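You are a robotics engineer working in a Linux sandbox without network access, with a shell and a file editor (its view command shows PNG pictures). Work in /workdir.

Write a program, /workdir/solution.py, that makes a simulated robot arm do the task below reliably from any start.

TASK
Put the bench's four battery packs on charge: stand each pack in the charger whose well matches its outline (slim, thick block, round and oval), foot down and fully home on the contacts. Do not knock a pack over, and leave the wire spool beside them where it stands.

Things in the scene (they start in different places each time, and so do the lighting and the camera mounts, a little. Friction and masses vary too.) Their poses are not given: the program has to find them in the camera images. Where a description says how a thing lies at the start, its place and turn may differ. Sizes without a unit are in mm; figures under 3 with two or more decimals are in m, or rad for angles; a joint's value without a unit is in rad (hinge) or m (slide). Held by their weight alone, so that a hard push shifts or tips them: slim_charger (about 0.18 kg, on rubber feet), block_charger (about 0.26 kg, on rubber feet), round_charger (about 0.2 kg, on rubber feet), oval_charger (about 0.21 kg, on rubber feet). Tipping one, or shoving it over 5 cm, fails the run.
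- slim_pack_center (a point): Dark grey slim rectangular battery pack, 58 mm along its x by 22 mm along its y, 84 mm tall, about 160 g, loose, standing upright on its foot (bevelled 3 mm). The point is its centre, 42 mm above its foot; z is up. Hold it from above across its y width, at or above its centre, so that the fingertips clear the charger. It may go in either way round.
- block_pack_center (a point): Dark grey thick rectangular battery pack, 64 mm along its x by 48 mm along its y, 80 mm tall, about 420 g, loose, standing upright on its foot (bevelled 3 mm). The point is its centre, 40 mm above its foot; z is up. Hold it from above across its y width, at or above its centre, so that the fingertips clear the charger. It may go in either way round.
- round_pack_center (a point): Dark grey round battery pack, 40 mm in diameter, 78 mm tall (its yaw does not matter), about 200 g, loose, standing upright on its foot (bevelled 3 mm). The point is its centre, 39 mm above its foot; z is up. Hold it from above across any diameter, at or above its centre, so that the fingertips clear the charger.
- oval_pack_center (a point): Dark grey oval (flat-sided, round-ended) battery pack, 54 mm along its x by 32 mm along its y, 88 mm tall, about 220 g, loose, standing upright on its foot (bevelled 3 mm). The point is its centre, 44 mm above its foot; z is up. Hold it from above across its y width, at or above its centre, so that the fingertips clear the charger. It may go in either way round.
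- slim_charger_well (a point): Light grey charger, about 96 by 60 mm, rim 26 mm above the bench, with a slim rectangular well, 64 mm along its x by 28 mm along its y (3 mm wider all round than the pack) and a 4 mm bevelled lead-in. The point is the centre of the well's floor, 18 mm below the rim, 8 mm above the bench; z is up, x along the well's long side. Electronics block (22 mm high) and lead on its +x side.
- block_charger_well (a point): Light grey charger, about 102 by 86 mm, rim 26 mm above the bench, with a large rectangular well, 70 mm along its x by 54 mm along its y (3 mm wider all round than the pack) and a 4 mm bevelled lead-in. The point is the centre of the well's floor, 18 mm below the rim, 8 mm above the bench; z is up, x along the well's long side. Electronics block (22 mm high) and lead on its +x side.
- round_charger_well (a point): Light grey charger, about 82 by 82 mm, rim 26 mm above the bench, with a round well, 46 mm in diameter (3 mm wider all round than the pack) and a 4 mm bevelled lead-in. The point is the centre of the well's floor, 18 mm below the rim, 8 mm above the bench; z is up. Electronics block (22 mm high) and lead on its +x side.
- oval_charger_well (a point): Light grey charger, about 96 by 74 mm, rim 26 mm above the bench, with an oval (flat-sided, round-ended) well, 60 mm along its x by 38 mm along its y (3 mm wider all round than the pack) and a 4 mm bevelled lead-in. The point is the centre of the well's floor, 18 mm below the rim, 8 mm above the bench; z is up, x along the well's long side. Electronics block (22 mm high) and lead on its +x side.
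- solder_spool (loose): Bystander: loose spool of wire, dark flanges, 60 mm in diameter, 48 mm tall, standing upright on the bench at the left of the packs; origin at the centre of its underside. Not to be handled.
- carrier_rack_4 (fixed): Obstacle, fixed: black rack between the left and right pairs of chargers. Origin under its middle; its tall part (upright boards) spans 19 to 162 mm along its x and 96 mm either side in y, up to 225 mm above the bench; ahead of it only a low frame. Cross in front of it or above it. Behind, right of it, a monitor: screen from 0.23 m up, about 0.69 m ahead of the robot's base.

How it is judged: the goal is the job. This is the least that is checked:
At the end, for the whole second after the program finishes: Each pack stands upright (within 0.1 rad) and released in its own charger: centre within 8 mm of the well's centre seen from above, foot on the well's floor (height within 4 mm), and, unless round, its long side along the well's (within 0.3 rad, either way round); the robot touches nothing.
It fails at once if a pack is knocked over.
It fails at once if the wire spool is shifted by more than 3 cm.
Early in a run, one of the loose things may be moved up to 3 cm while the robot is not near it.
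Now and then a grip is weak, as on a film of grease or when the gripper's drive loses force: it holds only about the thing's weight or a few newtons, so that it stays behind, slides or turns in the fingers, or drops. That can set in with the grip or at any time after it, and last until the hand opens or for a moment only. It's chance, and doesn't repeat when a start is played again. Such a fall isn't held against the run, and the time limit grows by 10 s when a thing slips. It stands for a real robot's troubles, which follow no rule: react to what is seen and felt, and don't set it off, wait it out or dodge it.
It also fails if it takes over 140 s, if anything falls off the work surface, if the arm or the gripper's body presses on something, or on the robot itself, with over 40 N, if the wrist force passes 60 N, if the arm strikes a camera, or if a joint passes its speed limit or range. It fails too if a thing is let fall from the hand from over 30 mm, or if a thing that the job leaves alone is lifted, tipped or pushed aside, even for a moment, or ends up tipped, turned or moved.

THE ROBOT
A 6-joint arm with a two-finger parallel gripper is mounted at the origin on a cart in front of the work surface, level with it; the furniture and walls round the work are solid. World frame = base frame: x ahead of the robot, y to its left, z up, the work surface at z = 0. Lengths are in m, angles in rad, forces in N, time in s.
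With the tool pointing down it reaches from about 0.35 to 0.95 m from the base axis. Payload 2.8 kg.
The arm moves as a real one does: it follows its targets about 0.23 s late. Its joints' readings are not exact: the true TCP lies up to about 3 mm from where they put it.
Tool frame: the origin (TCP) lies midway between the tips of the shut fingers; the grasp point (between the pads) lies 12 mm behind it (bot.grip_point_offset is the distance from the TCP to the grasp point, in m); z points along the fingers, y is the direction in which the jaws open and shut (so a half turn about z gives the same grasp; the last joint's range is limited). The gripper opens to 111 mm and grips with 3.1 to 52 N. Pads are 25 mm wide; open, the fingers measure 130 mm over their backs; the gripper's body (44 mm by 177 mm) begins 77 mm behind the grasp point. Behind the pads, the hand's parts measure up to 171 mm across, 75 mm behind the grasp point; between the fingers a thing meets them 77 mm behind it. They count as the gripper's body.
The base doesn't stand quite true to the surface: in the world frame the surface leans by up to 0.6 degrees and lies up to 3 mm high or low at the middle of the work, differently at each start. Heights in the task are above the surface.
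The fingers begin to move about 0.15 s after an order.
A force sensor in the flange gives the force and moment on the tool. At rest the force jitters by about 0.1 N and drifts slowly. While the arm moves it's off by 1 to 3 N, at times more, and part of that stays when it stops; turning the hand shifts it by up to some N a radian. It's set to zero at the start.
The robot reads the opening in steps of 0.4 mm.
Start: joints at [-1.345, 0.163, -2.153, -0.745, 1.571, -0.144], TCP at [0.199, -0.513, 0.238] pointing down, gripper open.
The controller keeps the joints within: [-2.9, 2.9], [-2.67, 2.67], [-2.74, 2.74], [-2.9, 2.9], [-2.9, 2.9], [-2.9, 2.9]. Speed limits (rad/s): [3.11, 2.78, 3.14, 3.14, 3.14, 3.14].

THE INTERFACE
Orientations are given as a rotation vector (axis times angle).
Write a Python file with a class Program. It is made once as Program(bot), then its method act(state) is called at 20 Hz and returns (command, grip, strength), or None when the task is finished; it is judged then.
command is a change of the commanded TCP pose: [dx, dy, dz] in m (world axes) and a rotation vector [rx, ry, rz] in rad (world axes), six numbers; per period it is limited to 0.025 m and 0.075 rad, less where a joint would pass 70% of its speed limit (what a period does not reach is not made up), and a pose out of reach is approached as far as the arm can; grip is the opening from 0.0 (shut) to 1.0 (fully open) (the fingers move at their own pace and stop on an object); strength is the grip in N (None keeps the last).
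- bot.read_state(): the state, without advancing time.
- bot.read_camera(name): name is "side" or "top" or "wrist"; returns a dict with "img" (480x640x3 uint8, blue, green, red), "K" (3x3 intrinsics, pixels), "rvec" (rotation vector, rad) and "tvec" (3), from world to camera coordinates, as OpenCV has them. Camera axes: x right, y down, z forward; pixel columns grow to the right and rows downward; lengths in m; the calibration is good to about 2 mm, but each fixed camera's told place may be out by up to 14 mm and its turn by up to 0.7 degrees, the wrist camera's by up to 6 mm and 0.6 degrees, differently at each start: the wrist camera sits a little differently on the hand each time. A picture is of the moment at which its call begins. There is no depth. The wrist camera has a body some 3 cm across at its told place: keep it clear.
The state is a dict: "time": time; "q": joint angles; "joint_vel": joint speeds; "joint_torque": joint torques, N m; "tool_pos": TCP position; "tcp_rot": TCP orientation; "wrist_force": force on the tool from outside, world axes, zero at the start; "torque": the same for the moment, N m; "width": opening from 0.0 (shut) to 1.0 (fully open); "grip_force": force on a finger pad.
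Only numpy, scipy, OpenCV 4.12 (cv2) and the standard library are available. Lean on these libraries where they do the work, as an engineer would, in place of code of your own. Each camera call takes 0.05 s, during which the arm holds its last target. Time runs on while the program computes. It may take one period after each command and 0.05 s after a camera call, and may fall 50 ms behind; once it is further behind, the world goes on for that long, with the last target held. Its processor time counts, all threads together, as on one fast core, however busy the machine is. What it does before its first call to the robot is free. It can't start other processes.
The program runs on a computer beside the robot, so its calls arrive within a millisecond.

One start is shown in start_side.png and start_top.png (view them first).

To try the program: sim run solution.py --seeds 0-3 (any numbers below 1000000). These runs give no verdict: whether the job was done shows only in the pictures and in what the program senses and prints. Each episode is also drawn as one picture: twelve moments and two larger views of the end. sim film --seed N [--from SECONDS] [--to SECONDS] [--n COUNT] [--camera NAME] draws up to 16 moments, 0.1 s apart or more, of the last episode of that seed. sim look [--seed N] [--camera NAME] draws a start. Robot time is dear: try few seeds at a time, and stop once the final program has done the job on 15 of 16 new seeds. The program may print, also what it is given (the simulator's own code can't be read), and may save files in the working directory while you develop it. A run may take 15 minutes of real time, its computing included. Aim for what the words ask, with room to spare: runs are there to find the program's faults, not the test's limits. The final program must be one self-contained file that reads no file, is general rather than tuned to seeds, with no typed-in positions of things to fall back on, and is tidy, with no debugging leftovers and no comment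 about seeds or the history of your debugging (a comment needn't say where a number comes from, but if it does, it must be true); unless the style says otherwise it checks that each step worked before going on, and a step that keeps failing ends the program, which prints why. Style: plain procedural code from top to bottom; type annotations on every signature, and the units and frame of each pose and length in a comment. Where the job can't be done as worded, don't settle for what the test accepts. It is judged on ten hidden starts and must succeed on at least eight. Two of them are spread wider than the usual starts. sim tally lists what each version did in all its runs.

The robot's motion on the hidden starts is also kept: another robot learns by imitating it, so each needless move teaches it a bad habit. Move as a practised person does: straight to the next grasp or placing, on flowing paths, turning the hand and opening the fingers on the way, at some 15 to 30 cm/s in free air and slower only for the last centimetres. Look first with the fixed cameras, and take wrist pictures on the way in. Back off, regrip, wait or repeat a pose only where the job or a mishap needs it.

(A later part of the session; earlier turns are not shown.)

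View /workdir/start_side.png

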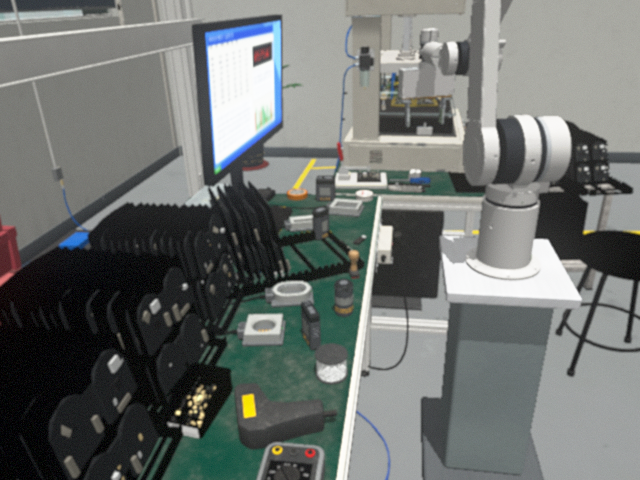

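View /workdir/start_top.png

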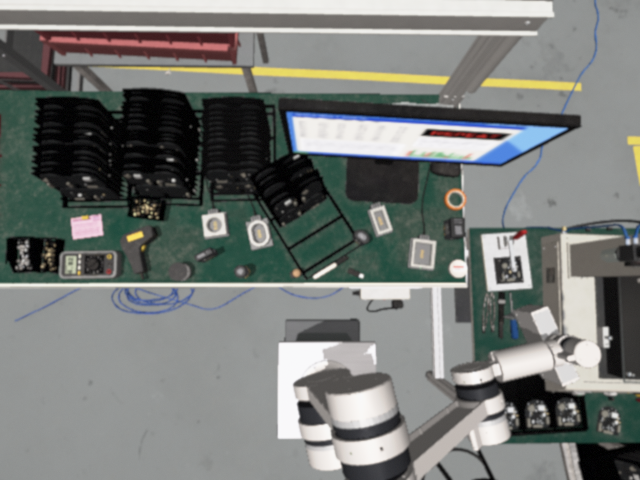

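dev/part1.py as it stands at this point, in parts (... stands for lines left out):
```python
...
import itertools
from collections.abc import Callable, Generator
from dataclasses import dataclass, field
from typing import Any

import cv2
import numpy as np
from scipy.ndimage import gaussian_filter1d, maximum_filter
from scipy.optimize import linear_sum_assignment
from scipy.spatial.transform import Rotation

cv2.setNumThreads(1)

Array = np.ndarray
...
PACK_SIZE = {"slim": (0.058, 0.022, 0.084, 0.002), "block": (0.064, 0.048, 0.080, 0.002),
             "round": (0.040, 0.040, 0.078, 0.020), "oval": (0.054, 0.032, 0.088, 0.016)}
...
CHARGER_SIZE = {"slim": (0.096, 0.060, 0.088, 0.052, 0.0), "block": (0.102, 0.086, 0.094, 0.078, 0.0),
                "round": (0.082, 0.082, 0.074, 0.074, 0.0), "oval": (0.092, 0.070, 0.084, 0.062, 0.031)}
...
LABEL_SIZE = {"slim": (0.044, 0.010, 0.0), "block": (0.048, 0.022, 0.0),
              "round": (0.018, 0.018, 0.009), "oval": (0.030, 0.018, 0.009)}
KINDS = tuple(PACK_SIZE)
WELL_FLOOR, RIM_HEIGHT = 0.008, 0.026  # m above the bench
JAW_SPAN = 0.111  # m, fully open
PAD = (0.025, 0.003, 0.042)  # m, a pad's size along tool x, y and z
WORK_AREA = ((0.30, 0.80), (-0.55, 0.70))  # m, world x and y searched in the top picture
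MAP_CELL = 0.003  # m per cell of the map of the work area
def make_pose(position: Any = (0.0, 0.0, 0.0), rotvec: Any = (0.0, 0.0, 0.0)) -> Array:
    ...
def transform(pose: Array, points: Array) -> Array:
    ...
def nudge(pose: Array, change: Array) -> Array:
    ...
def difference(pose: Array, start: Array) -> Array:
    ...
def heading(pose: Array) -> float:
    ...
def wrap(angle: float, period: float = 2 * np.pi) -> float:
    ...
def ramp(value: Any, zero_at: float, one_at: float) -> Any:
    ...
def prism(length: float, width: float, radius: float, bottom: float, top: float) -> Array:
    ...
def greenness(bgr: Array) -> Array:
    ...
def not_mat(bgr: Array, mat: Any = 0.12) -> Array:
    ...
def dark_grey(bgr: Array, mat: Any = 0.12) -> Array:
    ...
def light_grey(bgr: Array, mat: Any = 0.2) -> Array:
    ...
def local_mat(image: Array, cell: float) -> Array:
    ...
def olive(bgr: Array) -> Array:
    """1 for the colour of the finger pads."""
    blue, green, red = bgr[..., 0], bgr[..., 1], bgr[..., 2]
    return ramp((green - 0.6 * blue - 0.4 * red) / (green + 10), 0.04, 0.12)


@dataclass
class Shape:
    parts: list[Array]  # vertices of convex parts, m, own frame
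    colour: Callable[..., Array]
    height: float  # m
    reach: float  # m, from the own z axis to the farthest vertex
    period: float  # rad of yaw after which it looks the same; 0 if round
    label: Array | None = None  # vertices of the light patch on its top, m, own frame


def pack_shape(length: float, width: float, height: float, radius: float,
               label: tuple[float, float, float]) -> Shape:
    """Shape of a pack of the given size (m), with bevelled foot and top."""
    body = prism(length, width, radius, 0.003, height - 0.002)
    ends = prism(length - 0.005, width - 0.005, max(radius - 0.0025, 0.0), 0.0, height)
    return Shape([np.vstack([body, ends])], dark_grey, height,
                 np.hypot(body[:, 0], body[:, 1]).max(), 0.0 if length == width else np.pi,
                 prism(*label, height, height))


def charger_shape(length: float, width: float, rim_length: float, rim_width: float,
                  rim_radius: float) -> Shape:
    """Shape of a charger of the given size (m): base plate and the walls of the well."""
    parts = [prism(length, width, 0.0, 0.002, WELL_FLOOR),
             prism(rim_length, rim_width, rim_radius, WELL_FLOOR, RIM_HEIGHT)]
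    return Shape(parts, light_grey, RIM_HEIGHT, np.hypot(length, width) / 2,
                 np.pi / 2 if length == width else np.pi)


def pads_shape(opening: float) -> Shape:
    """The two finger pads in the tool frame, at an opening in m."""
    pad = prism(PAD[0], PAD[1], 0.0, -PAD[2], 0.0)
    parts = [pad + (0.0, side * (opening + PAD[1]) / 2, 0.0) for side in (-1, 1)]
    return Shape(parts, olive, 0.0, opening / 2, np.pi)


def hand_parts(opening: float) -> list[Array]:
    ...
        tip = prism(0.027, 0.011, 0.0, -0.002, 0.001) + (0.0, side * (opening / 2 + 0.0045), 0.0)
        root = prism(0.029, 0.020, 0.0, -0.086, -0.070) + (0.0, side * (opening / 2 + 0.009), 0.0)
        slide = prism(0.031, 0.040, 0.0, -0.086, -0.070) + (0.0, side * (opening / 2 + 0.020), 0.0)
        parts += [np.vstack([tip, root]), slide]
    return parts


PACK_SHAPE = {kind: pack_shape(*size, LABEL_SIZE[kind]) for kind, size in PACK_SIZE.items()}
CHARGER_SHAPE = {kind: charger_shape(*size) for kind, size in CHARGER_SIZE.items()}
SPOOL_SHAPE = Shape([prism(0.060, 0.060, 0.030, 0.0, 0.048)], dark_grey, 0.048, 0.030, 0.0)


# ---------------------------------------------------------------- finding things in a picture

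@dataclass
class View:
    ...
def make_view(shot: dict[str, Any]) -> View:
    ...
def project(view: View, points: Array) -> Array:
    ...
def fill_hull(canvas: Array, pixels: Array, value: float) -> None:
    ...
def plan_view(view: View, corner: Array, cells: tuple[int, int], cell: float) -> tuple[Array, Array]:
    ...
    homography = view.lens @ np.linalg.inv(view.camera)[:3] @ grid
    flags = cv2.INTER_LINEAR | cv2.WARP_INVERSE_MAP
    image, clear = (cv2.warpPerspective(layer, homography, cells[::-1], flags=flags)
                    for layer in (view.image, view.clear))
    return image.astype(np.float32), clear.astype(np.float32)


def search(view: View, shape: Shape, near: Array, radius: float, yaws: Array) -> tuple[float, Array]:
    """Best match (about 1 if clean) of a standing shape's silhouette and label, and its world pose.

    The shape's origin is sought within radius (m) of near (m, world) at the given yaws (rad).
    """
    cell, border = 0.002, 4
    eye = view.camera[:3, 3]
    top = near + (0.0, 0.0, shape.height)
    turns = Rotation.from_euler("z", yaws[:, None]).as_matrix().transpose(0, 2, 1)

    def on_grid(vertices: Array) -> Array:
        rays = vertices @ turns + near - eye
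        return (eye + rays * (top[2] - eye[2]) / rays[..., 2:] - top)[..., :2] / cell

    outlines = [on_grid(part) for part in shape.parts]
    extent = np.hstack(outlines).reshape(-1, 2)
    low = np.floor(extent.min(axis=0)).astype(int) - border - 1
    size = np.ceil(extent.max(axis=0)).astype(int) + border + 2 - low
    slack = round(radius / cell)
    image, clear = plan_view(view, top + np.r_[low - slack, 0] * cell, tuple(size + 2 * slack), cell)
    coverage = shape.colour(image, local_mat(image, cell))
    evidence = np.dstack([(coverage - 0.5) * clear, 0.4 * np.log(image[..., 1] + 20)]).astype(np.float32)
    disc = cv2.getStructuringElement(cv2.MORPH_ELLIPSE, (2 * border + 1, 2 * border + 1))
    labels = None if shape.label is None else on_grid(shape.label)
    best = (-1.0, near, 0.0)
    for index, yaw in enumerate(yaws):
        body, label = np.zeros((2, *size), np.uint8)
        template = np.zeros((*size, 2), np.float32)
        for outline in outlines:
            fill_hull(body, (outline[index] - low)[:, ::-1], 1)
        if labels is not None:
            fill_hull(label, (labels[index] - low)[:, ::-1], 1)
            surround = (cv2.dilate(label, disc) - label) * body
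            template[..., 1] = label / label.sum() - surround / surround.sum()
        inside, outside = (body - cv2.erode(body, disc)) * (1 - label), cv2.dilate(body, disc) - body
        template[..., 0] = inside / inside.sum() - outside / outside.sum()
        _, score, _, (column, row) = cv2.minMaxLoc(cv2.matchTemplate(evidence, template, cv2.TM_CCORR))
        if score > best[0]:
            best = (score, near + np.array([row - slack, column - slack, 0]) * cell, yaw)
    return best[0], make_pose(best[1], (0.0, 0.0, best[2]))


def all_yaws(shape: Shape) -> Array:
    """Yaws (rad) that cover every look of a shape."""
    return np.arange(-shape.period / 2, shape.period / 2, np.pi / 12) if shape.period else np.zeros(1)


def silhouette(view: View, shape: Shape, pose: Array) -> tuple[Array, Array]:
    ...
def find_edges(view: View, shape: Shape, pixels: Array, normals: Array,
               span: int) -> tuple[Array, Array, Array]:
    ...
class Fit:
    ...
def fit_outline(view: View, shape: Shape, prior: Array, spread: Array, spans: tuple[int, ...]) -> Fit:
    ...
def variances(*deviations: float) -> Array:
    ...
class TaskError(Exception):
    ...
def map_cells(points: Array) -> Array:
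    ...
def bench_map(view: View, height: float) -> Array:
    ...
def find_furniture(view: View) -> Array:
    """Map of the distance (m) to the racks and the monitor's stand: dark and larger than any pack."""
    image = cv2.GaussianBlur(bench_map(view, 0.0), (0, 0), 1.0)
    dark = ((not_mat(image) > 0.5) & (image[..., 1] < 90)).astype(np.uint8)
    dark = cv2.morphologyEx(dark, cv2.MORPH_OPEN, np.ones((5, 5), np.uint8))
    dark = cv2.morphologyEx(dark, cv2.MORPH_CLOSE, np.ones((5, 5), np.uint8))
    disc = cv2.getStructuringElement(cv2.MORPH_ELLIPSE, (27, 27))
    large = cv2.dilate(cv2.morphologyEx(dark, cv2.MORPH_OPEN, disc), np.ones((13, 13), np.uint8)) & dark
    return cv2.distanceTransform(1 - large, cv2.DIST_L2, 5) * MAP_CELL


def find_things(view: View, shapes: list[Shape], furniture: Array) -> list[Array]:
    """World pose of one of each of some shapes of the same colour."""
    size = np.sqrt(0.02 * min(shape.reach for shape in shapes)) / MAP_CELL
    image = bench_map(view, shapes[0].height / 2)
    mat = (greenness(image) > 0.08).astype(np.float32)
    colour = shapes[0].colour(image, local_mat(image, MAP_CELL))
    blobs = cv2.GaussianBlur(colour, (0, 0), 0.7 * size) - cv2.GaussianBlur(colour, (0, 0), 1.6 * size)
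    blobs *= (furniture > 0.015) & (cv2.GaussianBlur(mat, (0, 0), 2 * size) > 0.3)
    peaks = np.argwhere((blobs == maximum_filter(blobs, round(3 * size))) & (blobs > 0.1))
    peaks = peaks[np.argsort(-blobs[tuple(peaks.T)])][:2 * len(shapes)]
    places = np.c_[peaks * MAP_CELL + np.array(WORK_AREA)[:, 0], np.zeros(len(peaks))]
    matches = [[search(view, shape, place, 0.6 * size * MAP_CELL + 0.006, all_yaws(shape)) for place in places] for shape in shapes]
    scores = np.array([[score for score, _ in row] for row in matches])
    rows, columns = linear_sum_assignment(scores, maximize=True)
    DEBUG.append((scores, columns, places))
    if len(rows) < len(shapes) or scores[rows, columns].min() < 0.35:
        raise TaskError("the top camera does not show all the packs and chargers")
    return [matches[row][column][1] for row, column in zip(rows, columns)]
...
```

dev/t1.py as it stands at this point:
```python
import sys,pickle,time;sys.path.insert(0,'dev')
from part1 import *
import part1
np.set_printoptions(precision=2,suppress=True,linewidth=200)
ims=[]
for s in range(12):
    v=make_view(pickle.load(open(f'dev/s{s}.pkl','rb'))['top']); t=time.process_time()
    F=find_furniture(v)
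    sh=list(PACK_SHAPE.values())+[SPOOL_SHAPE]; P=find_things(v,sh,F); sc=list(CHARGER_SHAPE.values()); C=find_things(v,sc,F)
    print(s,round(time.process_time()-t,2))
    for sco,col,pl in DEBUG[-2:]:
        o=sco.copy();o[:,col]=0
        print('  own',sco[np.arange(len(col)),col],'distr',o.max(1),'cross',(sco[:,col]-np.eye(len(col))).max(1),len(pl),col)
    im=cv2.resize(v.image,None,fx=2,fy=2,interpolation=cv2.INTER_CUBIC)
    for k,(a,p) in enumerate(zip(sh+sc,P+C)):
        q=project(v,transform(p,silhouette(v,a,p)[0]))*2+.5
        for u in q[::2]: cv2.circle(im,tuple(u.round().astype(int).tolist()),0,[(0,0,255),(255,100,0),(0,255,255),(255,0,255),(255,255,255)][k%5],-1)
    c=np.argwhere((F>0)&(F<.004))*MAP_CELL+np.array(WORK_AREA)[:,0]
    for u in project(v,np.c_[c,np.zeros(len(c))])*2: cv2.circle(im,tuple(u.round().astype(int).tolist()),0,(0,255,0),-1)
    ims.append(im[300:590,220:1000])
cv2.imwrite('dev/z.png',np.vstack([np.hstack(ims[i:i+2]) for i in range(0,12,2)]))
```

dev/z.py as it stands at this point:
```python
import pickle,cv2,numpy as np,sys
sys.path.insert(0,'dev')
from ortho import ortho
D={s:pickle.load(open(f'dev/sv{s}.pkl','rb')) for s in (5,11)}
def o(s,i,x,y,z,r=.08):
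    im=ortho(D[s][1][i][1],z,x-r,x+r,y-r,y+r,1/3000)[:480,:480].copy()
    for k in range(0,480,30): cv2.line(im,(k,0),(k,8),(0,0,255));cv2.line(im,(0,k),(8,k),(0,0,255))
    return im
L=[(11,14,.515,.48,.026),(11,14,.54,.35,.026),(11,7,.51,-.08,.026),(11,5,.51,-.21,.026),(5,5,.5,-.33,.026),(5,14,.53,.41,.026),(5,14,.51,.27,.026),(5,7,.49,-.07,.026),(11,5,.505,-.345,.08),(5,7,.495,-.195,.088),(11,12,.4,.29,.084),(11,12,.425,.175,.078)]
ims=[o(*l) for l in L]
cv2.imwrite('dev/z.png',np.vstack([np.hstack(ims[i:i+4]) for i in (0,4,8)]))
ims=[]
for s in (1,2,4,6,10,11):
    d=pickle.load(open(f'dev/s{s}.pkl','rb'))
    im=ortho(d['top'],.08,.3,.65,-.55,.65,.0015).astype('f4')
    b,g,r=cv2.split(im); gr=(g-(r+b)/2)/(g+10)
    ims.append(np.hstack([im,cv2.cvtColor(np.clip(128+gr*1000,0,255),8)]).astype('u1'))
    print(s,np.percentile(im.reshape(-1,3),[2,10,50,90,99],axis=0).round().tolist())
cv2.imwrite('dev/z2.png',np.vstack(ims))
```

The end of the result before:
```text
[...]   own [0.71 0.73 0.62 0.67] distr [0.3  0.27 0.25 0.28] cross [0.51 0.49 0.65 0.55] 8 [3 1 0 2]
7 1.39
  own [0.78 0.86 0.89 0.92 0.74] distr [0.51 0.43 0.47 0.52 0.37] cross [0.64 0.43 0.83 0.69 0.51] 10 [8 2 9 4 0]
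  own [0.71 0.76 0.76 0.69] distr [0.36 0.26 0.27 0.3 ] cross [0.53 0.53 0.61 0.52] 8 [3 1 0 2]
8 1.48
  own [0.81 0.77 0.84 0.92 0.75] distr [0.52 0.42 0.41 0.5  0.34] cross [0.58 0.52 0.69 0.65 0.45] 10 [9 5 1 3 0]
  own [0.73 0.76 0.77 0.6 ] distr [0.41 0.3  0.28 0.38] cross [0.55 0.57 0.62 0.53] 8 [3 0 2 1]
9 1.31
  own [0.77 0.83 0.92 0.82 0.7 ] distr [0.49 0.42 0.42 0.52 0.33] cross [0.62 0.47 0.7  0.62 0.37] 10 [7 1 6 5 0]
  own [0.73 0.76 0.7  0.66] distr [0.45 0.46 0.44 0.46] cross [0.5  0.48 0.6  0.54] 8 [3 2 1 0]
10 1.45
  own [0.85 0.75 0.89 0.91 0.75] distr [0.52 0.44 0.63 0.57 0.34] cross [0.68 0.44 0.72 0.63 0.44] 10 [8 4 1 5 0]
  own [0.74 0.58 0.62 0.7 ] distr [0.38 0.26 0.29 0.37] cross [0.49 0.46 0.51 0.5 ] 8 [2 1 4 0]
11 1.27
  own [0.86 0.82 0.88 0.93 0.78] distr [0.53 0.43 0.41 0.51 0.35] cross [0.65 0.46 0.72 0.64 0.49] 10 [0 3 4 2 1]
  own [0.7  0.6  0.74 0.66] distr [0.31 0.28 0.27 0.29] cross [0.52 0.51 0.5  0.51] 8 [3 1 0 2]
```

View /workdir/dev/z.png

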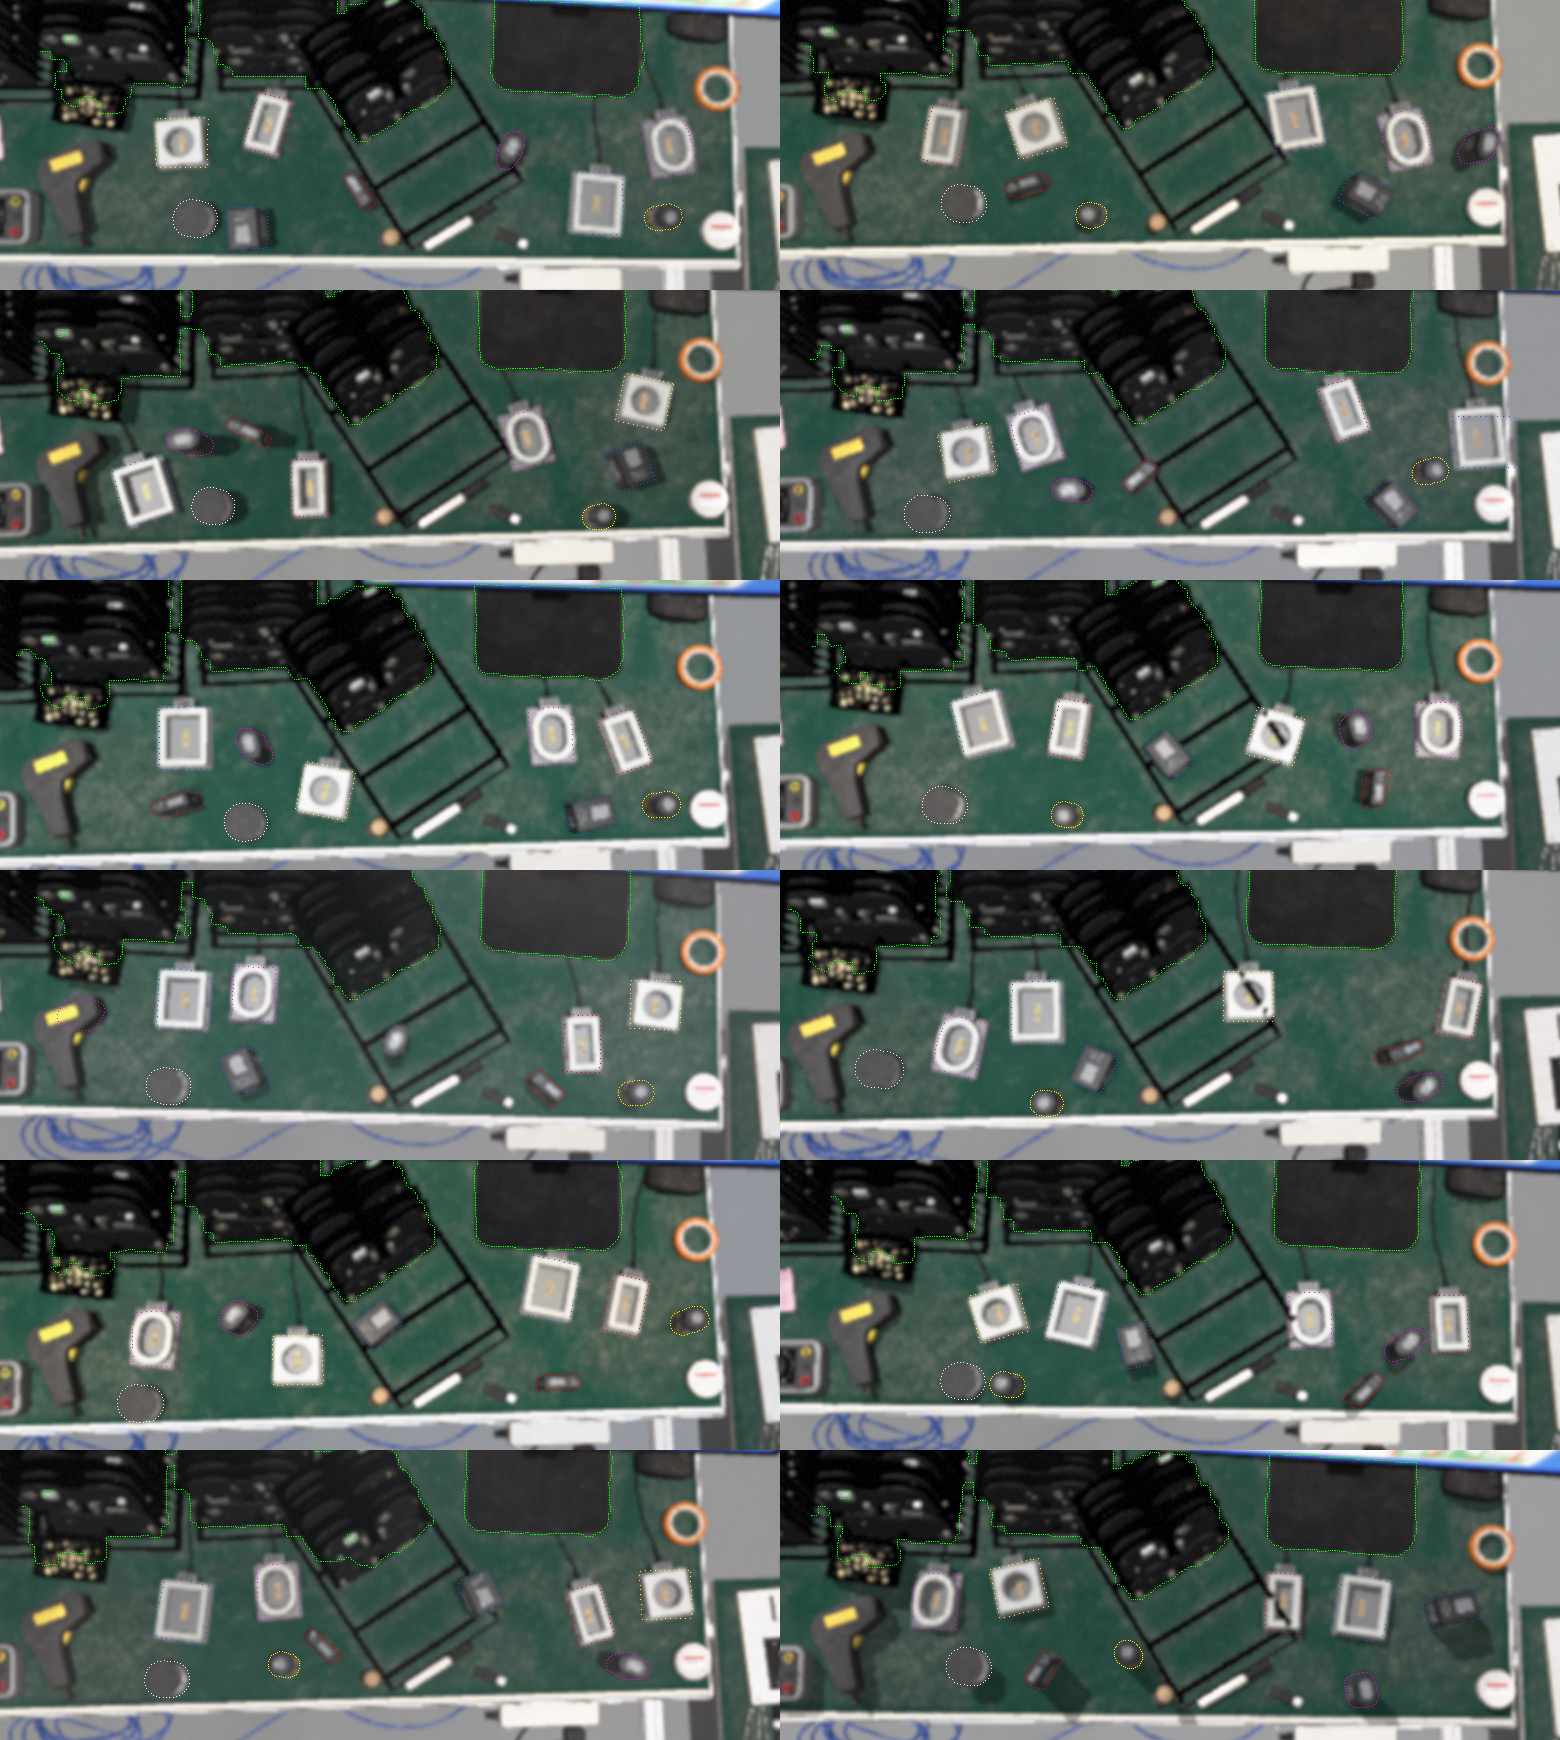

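```bash
cd /workdir; python3 - <<'E'
s=open('dev/part1.py').read()
s=s.replace('''    label: Array | None = None  # vertices of the light patch on its top, m, own frame
''','''    patch: Array | None = None  # vertices of the label or the well's mouth on its top, m, own frame
    contrast: float = 1.0  # positive if the patch is lighter than the top around it
''')
a=s.index('def charger_shape'); b=s.index('def pads_shape')
s=s[:a]+'''def charger_shape(kind: str) -> Shape:
    """Base plate and the walls of the well."""
    length, width, rim_length, rim_width, rim_radius = CHARGER_SIZE[kind]
    pack_length, pack_width, _, pack_radius = PACK_SIZE[kind]
    parts = [prism(length, width, 0.0, 0.002, WELL_FLOOR),
             prism(rim_length, rim_width, rim_radius, WELL_FLOOR, RIM_HEIGHT)]
    mouth = prism(pack_length + 0.010, pack_width + 0.010, pack_radius + 0.005, RIM_HEIGHT, RIM_HEIGHT)
    return Shape(parts, light_grey, RIM_HEIGHT, np.hypot(length, width) / 2,
                 np.pi / 2 if length == width else np.pi, mouth, -2.0)


'''+s[b:]
a=s.index('def pack_shape'); b=s.index('    body = prism(length, width, radius, 0.003')
s=s[:a]+'''def pack_shape(kind: str) -> Shape:
    """Prism with bevelled foot and top."""
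    length, width, height, radius = PACK_SIZE[kind]
'''+s[b:]
s=s.replace("prism(*label, height","prism(*LABEL_SIZE[kind], height")
s=s.replace("pack_shape(*size, LABEL_SIZE[kind]) for kind, size in PACK_SIZE.items()","pack_shape(kind) for kind in KINDS").replace("charger_shape(*size) for kind, size in CHARGER_SIZE.items()","charger_shape(kind) for kind in KINDS")
a=s.index('def search'); b=s.index('def all_yaws')
t=s[a:b].replace('labels','patches').replace('label','patch').replace("= patch / patch.sum() - surround / surround.sum()","= shape.contrast * (patch / patch.sum() - surround / surround.sum())")
t=t.replace('''    cell, border = 0.002, 4
    eye = view.camera[:3, 3]
''','''    eye = view.camera[:3, 3]
    cell = max(0.002, 0.85 * eye[2] / view.lens[0, 0])
    border = round(0.008 / cell)
''')
s=s[:a]+t+s[b:]
s=s.replace("colour = shapes[0].colour(image, local_mat(image, MAP_CELL))","""colour = shapes[0].colour(image, local_mat(image, MAP_CELL))
    colour = np.maximum(colour, binary_fill_holes(colour > 0.5) * (1 - mat)).astype(np.float32)""")
s=s.replace("import gaussian_filter1d","import binary_fill_holes, gaussian_filter1d")
s=s.replace("(furniture > 0.015)","(furniture > 0)").replace("[:2 * len(shapes)]","[:3 * len(shapes) - 2]")
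s=s.replace("""    dark = cv2.morphologyEx(dark, cv2.MORPH_CLOSE, np.ones((5, 5), np.uint8))
""","""    dark = binary_fill_holes(cv2.morphologyEx(dark, cv2.MORPH_CLOSE, np.ones((5, 5), np.uint8))).astype(np.uint8)
""").replace("np.ones((13, 13), np.uint8)) & dark","np.ones((15, 15), np.uint8)) & dark")
open('dev/part1.py','w').write(s)
E
OMP_NUM_THREADS=1 python3 dev/t1.py
cat > dev/t2.py <<'E'
import sys,pickle,time;sys.path.insert(0,'dev')
from part1 import *
import part1
np.set_printoptions(precision=2,suppress=True,linewidth=200)
def cal(d,draw=None):
    st=d['state'];v=make_view(d['wrist']);tool=make_pose(st['tool_pos'],st['tcp_rot'])
    v.camera=np.linalg.inv(tool)@v.camera
    sh=pads_shape(st['width']*JAW_SPAN)
    sh.parts=[p-v.camera[:3,3] for p in sh.parts]; p0=make_pose(v.camera[:3,3])
    S=variances(.004,.004,.003,.005,.005,.005)
    f=fit_outline(v,sh,p0,S,(16,12,8,5,3,3))
    if draw is not None:
        im=cv2.resize(v.image,None,fx=2,fy=2,interpolation=cv2.INTER_CUBIC)
        for u in project(v,transform(f.pose,silhouette(v,sh,f.pose)[0]))*2+.5: cv2.circle(im,tuple(u.round().astype(int).tolist()),0,(0,0,255),-1)
        for p in hand_parts(st['width']*JAW_SPAN): cv2.polylines(im,[cv2.convexHull((project(v,transform(f.pose,p-v.camera[:3,3]))*2).astype('i4'))],True,(255,0,0))
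        draw.append(im[500:820,200:1080])
    return difference(f.pose,p0)*1000,f.support
D=[pickle.load(open(f'dev/s{s}.pkl','rb')) for s in range(12)]
if __name__=='__main__':
  for L in (.038,.04,.042,.044):
    for w in (.023,.025):
        part1.PAD=(w,.003,L); r=[cal(d) for d in D]; print(L,w,np.mean([a for a,b in r],0),np.mean([b for a,b in r]))
  part1.PAD=(.025,.003,.042);ims=[]
  for d in D: print(*cal(d,ims))
  cv2.imwrite('dev/z2.png',np.vstack([np.hstack(ims[i:i+2]) for i in range(0,12,2)]))
E
python3 dev/t2.py
```

View /workdir/dev/z.png

View /workdir/dev/z2.png

```text
0 1.72
  own [0.69 0.8  0.83 0.8  0.8 ] distr [0.54 0.48 0.62 0.57 0.37] cross [0.59 0.47 0.7  0.61 0.51] 13 [3 4 1 0 2]
  own [0.88 0.82 0.88 0.85] distr [0.61 0.67 0.62 0.65] cross [0.66 0.41 0.65 0.67] 10 [1 3 0 2]
1 1.77
  own [0.84 0.82 0.87 0.71 0.77] distr [0.56 0.54 0.65 0.54 0.31] cross [0.56 0.49 0.67 0.64 0.49] 13 [6 2 0 4 1]
  own [0.77 0.73 0.94 0.95] distr [0.42 0.39 0.38 0.41] cross [0.74 0.42 0.63 0.65] 10 [3 1 0 2]
2 1.76
  own [0.82 0.82 0.9  0.87 0.78] distr [0.56 0.45 0.56 0.58 0.4 ] cross [0.73 0.48 0.74 0.65 0.45] 13 [6 3 0 2 1]
  own [0.98 0.9  0.95 0.97] distr [0.6  0.6  0.59 0.65] cross [0.71 0.44 0.68 0.64] 10 [2 3 1 0]
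3 1.76
  own [0.79 0.76 0.81 0.94 0.74] distr [0.55 0.43 0.63 0.53 0.33] cross [0.65 0.45 0.78 0.68 0.46] 13 [4 3 1 0 2]
  own [0.86 0.63 0.86 0.88] distr [0.58 0.61 0.62 0.64] cross [0.63 0.37 0.6  0.62] 10 [0 4 1 2]
4 1.76
  own [0.78 0.76 0.8  0.85 0.79] distr [0.54 0.4  0.62 0.57 0.32] cross [0.66 0.48 0.77 0.63 0.42] 13 [4 3 2 0 1]
  own [0.82 0.94 0.88 0.93] distr [0.44 0.39 0.41 0.42] cross [0.68 0.41 0.73 0.62] 10 [3 0 2 1]
5 1.43
  own [0.78 0.82 0.83 0.81 0.69] distr [0.55 0.4  0.65 0.54 0.32] cross [0.56 0.45 0.76 0.68 0.48] 13 [1 3 4 0 2]
  own [0.78 0.9  1.01 0.94] distr [0.43 0.42 0.36 0.42] cross [0.71 0.47 0.71 0.73] 10 [2 1 0 3]
6 1.81
  own [0.77 0.83 0.84 0.87 0.69] distr [0.51 0.45 0.63 0.54 0.32] cross [0.58 0.53 0.69 0.64 0.49] 13 [3 2 0 1 4]
  own [0.83 0.88 0.84 0.95] distr [0.47 0.4  0.41 0.43] cross [0.65 0.4  0.67 0.64] 10 [3 1 0 2]
7 1.82
  own [0.76 0.84 0.87 0.86 0.73] distr [0.55 0.41 0.65 0.54 0.38] cross [0.64 0.43 0.85 0.68 0.51] 13 [6 0 4 2 1]
  own [0.87 0.94 1.06 0.95] distr [0.41 0.4  0.36 0.39] cross [0.65 0.51 0.66 0.73] 10 [3 1 0 2]
8 1.35
  own [0.77 0.75 0.81 0.87 0.75] distr [0.53 0.42 0.63 0.57 0.35] cross [0.59 0.5  0.73 0.69 0.45] 13 [4 2 1 0 3]
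  own [0.88 0.89 0.92 0.87] distr [0.41 0.4  0.38 0.4 ] cross [0.65 0.47 0.7  0.59] 10 [3 2 0 1]
9 1.24
  own [0.78 0.82 0.85 0.75 0.67] distr [0.57 0.55 0.67 0.55 0.41] cross [0.63 0.5  0.7  0.62 0.44] 13 [2 1 5 0 3]
  own [0.87 0.88 0.91 0.83] distr [0.59 0.58 0.59 0.64] cross [0.6  0.44 0.67 0.65] 10 [3 2 1 0]
10 1.2
  own [0.82 0.76 0.87 0.9  0.72] distr [0.53 0.59 0.63 0.53 0.35] cross [0.7  0.48 0.75 0.59 0.42] 13 [11  2  0  1  3]
  own [0.86 0.73 0.83 0.93] distr [0.37 0.34 0.32 0.35] cross [0.63 0.41 0.62 0.68] 10 [2 1 4 0]
11 1.22
  own [0.84 0.8  0.84 0.91 0.78] distr [0.54 0.48 0.73 0.63 0.39] cross [0.67 0.47 0.71 0.65 0.46] 13 [1 3 4 0 2]
  own [0.95 0.8  1.05 1.  ] distr [0.42 0.39 0.38 0.4 ] cross [0.74 0.45 0.68 0.71] 10 [3 1 0 2]
0.038 0.023 [ 0.12  0.07 -8.51  0.11 -1.8  -0.39] 0.7270833333333333
0.038 0.025 [-0.32  0.3  -7.27 -0.01 -1.65  0.19] 0.4916666666666667
0.04 0.023 [ 0.09  0.   -8.24  0.07 -1.74 -0.58] 0.7458333333333332
0.04 0.025 [-0.55 -0.1  -7.75  0.   -1.77  0.25] 0.5036458333333332
0.042 0.023 [ 0.01 -0.02 -6.36  0.16 -1.37 -0.71] 0.7916666666666666
0.042 0.025 [-0.58 -0.12 -5.94  0.05 -1.42  0.34] 0.5552083333333334
0.044 0.023 [-0.04 -0.03 -4.42 -0.12 -0.99 -0.61] 0.9104166666666668
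0.044 0.025 [-0.79 -0.08 -4.4  -0.14 -1.14  0.21] 0.6723958333333334
[-2.57  1.61 -7.53 -0.6  -2.27  0.64] 0.575
[-1.64 -3.85 -6.12  0.96 -1.7   1.16] 0.55625
[-3.13  1.26 -4.69 -0.04 -1.67 -0.41] 0.55625
[ 0.71 -0.24 -8.09  0.3  -1.68 -0.39] 0.525
[ 1.56  0.05 -2.04  0.06 -0.14  0.39] 0.63125
[ 4.22  1.35 -4.09 -0.29  0.07  0.03] 0.55625
[ 0.18  2.12 -9.37 -0.58 -1.89  0.93] 0.49375
[ 0.05 -1.52 -6.57  0.59 -1.39  0.36] 0.50625
[-0.84 -2.01 -7.58  0.79 -1.76  0.25] 0.6
[ 0.79  1.87 -7.3  -1.03 -1.46  0.1 ] 0.46875
[-2.53 -3.79 -3.43  0.66 -1.34  1.41] 0.575
[-3.83  1.71 -4.43 -0.18 -1.81 -0.33] 0.61875
```

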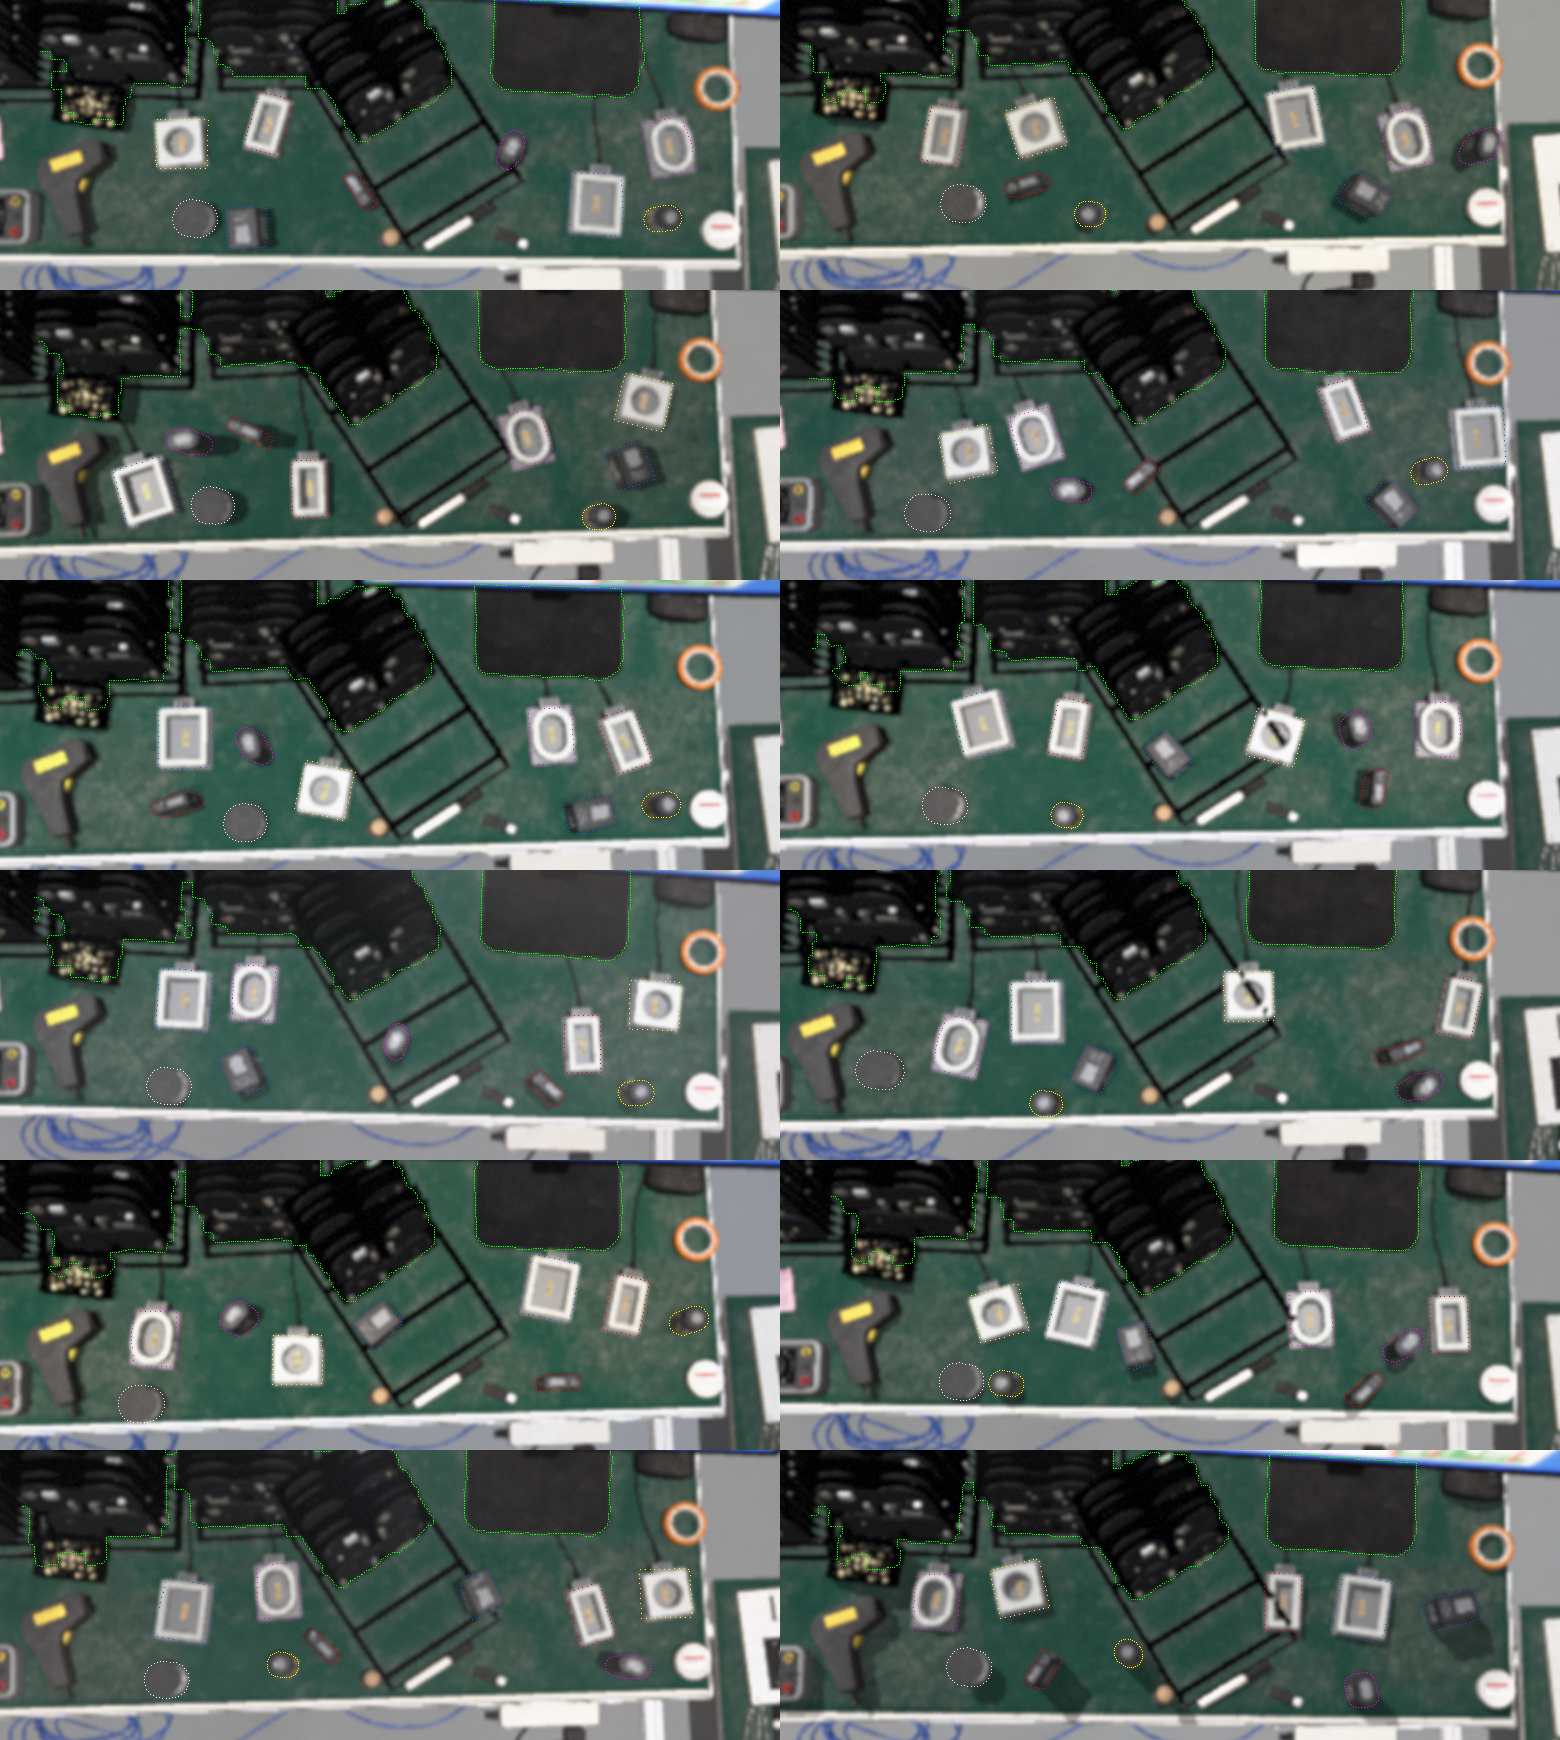

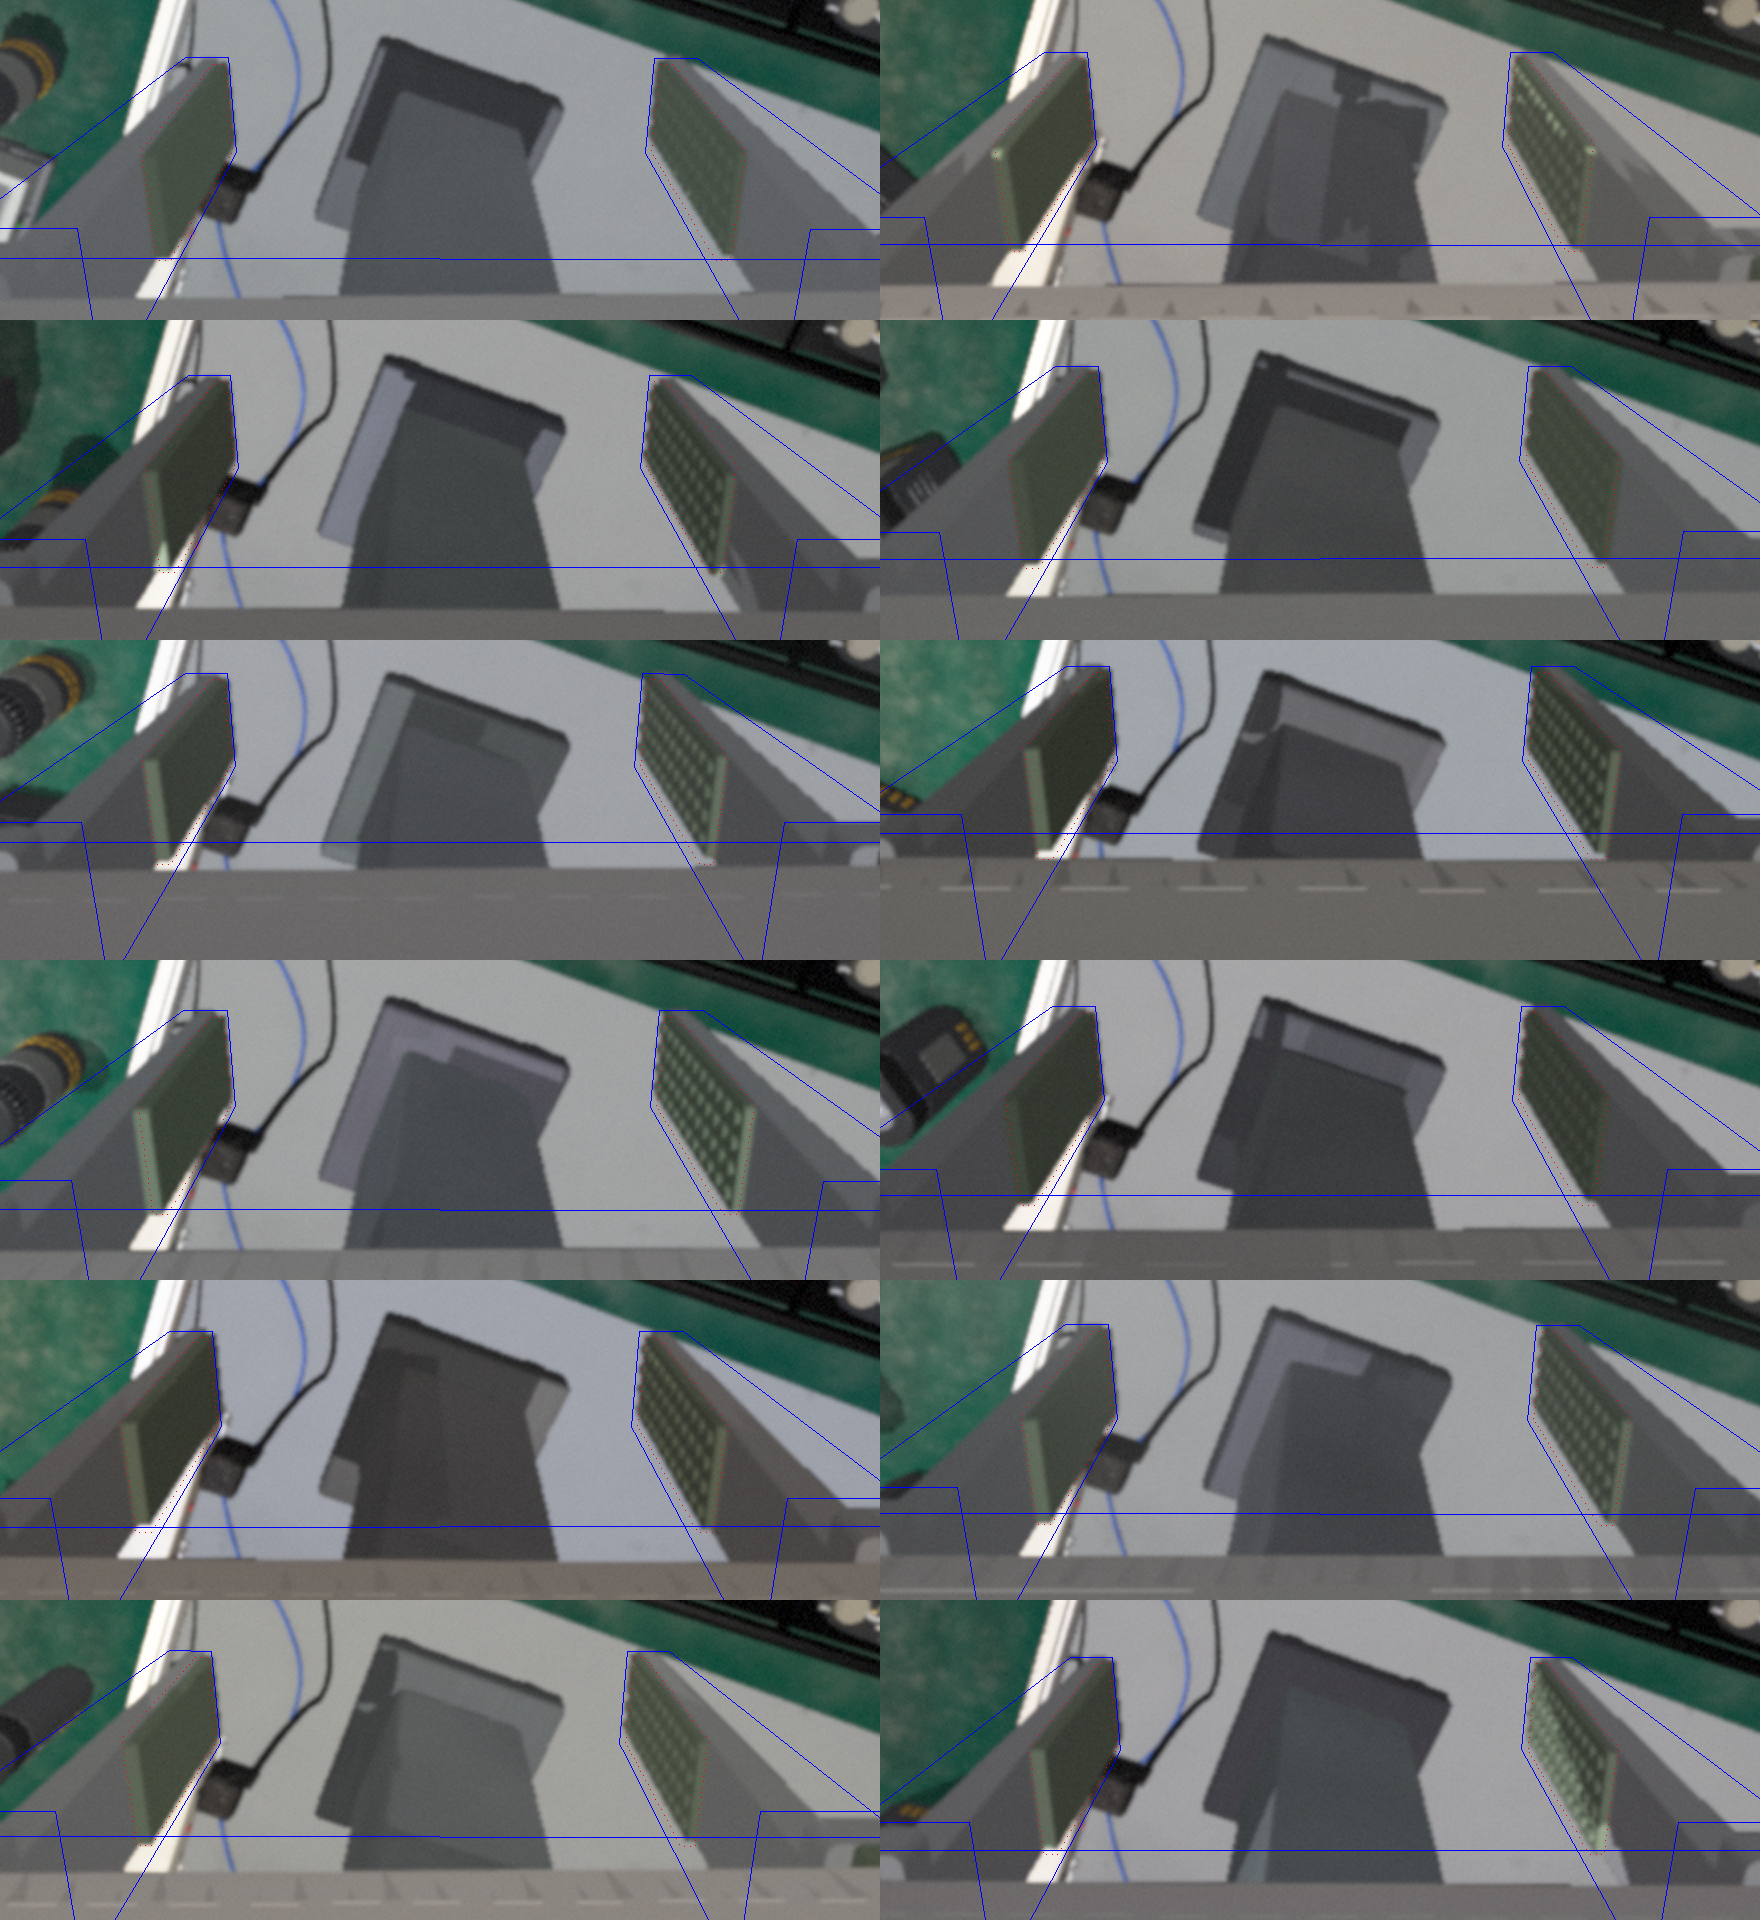

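```bash
cd /workdir; cat > dev/t3.py <<'E'
import sys;sys.path.insert(0,'dev')
import t2,part1
from t2 import *
res=[]
for w in (.021,.022,.023):
 for th in (.0025,.003,.0035):
  for L in (.044,.046):
   for tip in (0,.002):
    def ps(o):
        pad=prism(w,th,0,-L-tip,-tip); return Shape([pad+(0,s*(o+th)/2,0) for s in(-1,1)],olive,0,0,0)
    t2.pads_shape=ps
    r=[cal(d) for d in D]; res.append((np.mean([b for a,b in r]),w,th,L,tip,np.mean([a for a,b in r],0),np.std([a for a,b in r],0)))
for r in sorted(res,key=lambda r:-r[0])[:12]: print(*r)
E
python3 dev/t3.py
```

```text
0.94375 0.023 0.0025 0.046 0 [ 0.31 -0.07 -3.58 -0.07 -0.75 -1.11] [2.37 2.04 2.36 0.91 0.72 1.07]
0.9432291666666667 0.023 0.0025 0.046 0.002 [ 0.27 -0.08 -1.7  -0.06 -0.38 -1.16] [2.37 2.04 2.36 0.89 0.71 1.08]
0.9333333333333332 0.023 0.003 0.046 0 [-0.1  -0.11 -2.8  -0.12 -0.71 -1.07] [2.38 2.05 2.4  0.91 0.7  0.85]
0.9322916666666666 0.023 0.003 0.046 0.002 [-0.15 -0.11 -0.89 -0.16 -0.33 -1.03] [2.38 2.04 2.39 0.91 0.7  0.83]
0.9239583333333333 0.022 0.003 0.046 0.002 [-0.01 -0.07 -0.96 -0.07 -0.19 -0.84] [2.35 2.04 2.38 0.83 0.77 0.85]
0.9229166666666667 0.022 0.0035 0.044 0.002 [-0.3  -0.06 -1.71 -0.1  -0.43 -0.93] [2.4  2.06 2.39 0.69 0.72 0.83]
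0.9223958333333334 0.022 0.0035 0.044 0 [-0.24 -0.05 -3.58 -0.13 -0.82 -0.84] [2.4  2.05 2.38 0.71 0.71 0.82]
0.9197916666666667 0.023 0.003 0.044 0.002 [-0.08 -0.06 -2.58 -0.05 -0.61 -0.84] [2.37 2.06 2.38 0.67 0.71 0.73]
0.9197916666666665 0.022 0.003 0.046 0 [ 0.05 -0.08 -2.86 -0.05 -0.59 -0.87] [2.35 2.05 2.39 0.81 0.78 0.85]
0.9104166666666668 0.023 0.003 0.044 0 [-0.04 -0.03 -4.42 -0.12 -0.99 -0.61] [2.37 2.05 2.36 0.63 0.7  0.67]
0.9057291666666667 0.022 0.0035 0.046 0 [-0.32 -0.04 -2.04  0.17 -0.5  -1.05] [2.39 2.03 2.38 0.84 0.72 0.81]
0.8994791666666666 0.022 0.0035 0.046 0.002 [-0.37 -0.02 -0.18  0.16 -0.11 -0.89] [2.39 2.03 2.35 0.83 0.71 0.77]
```

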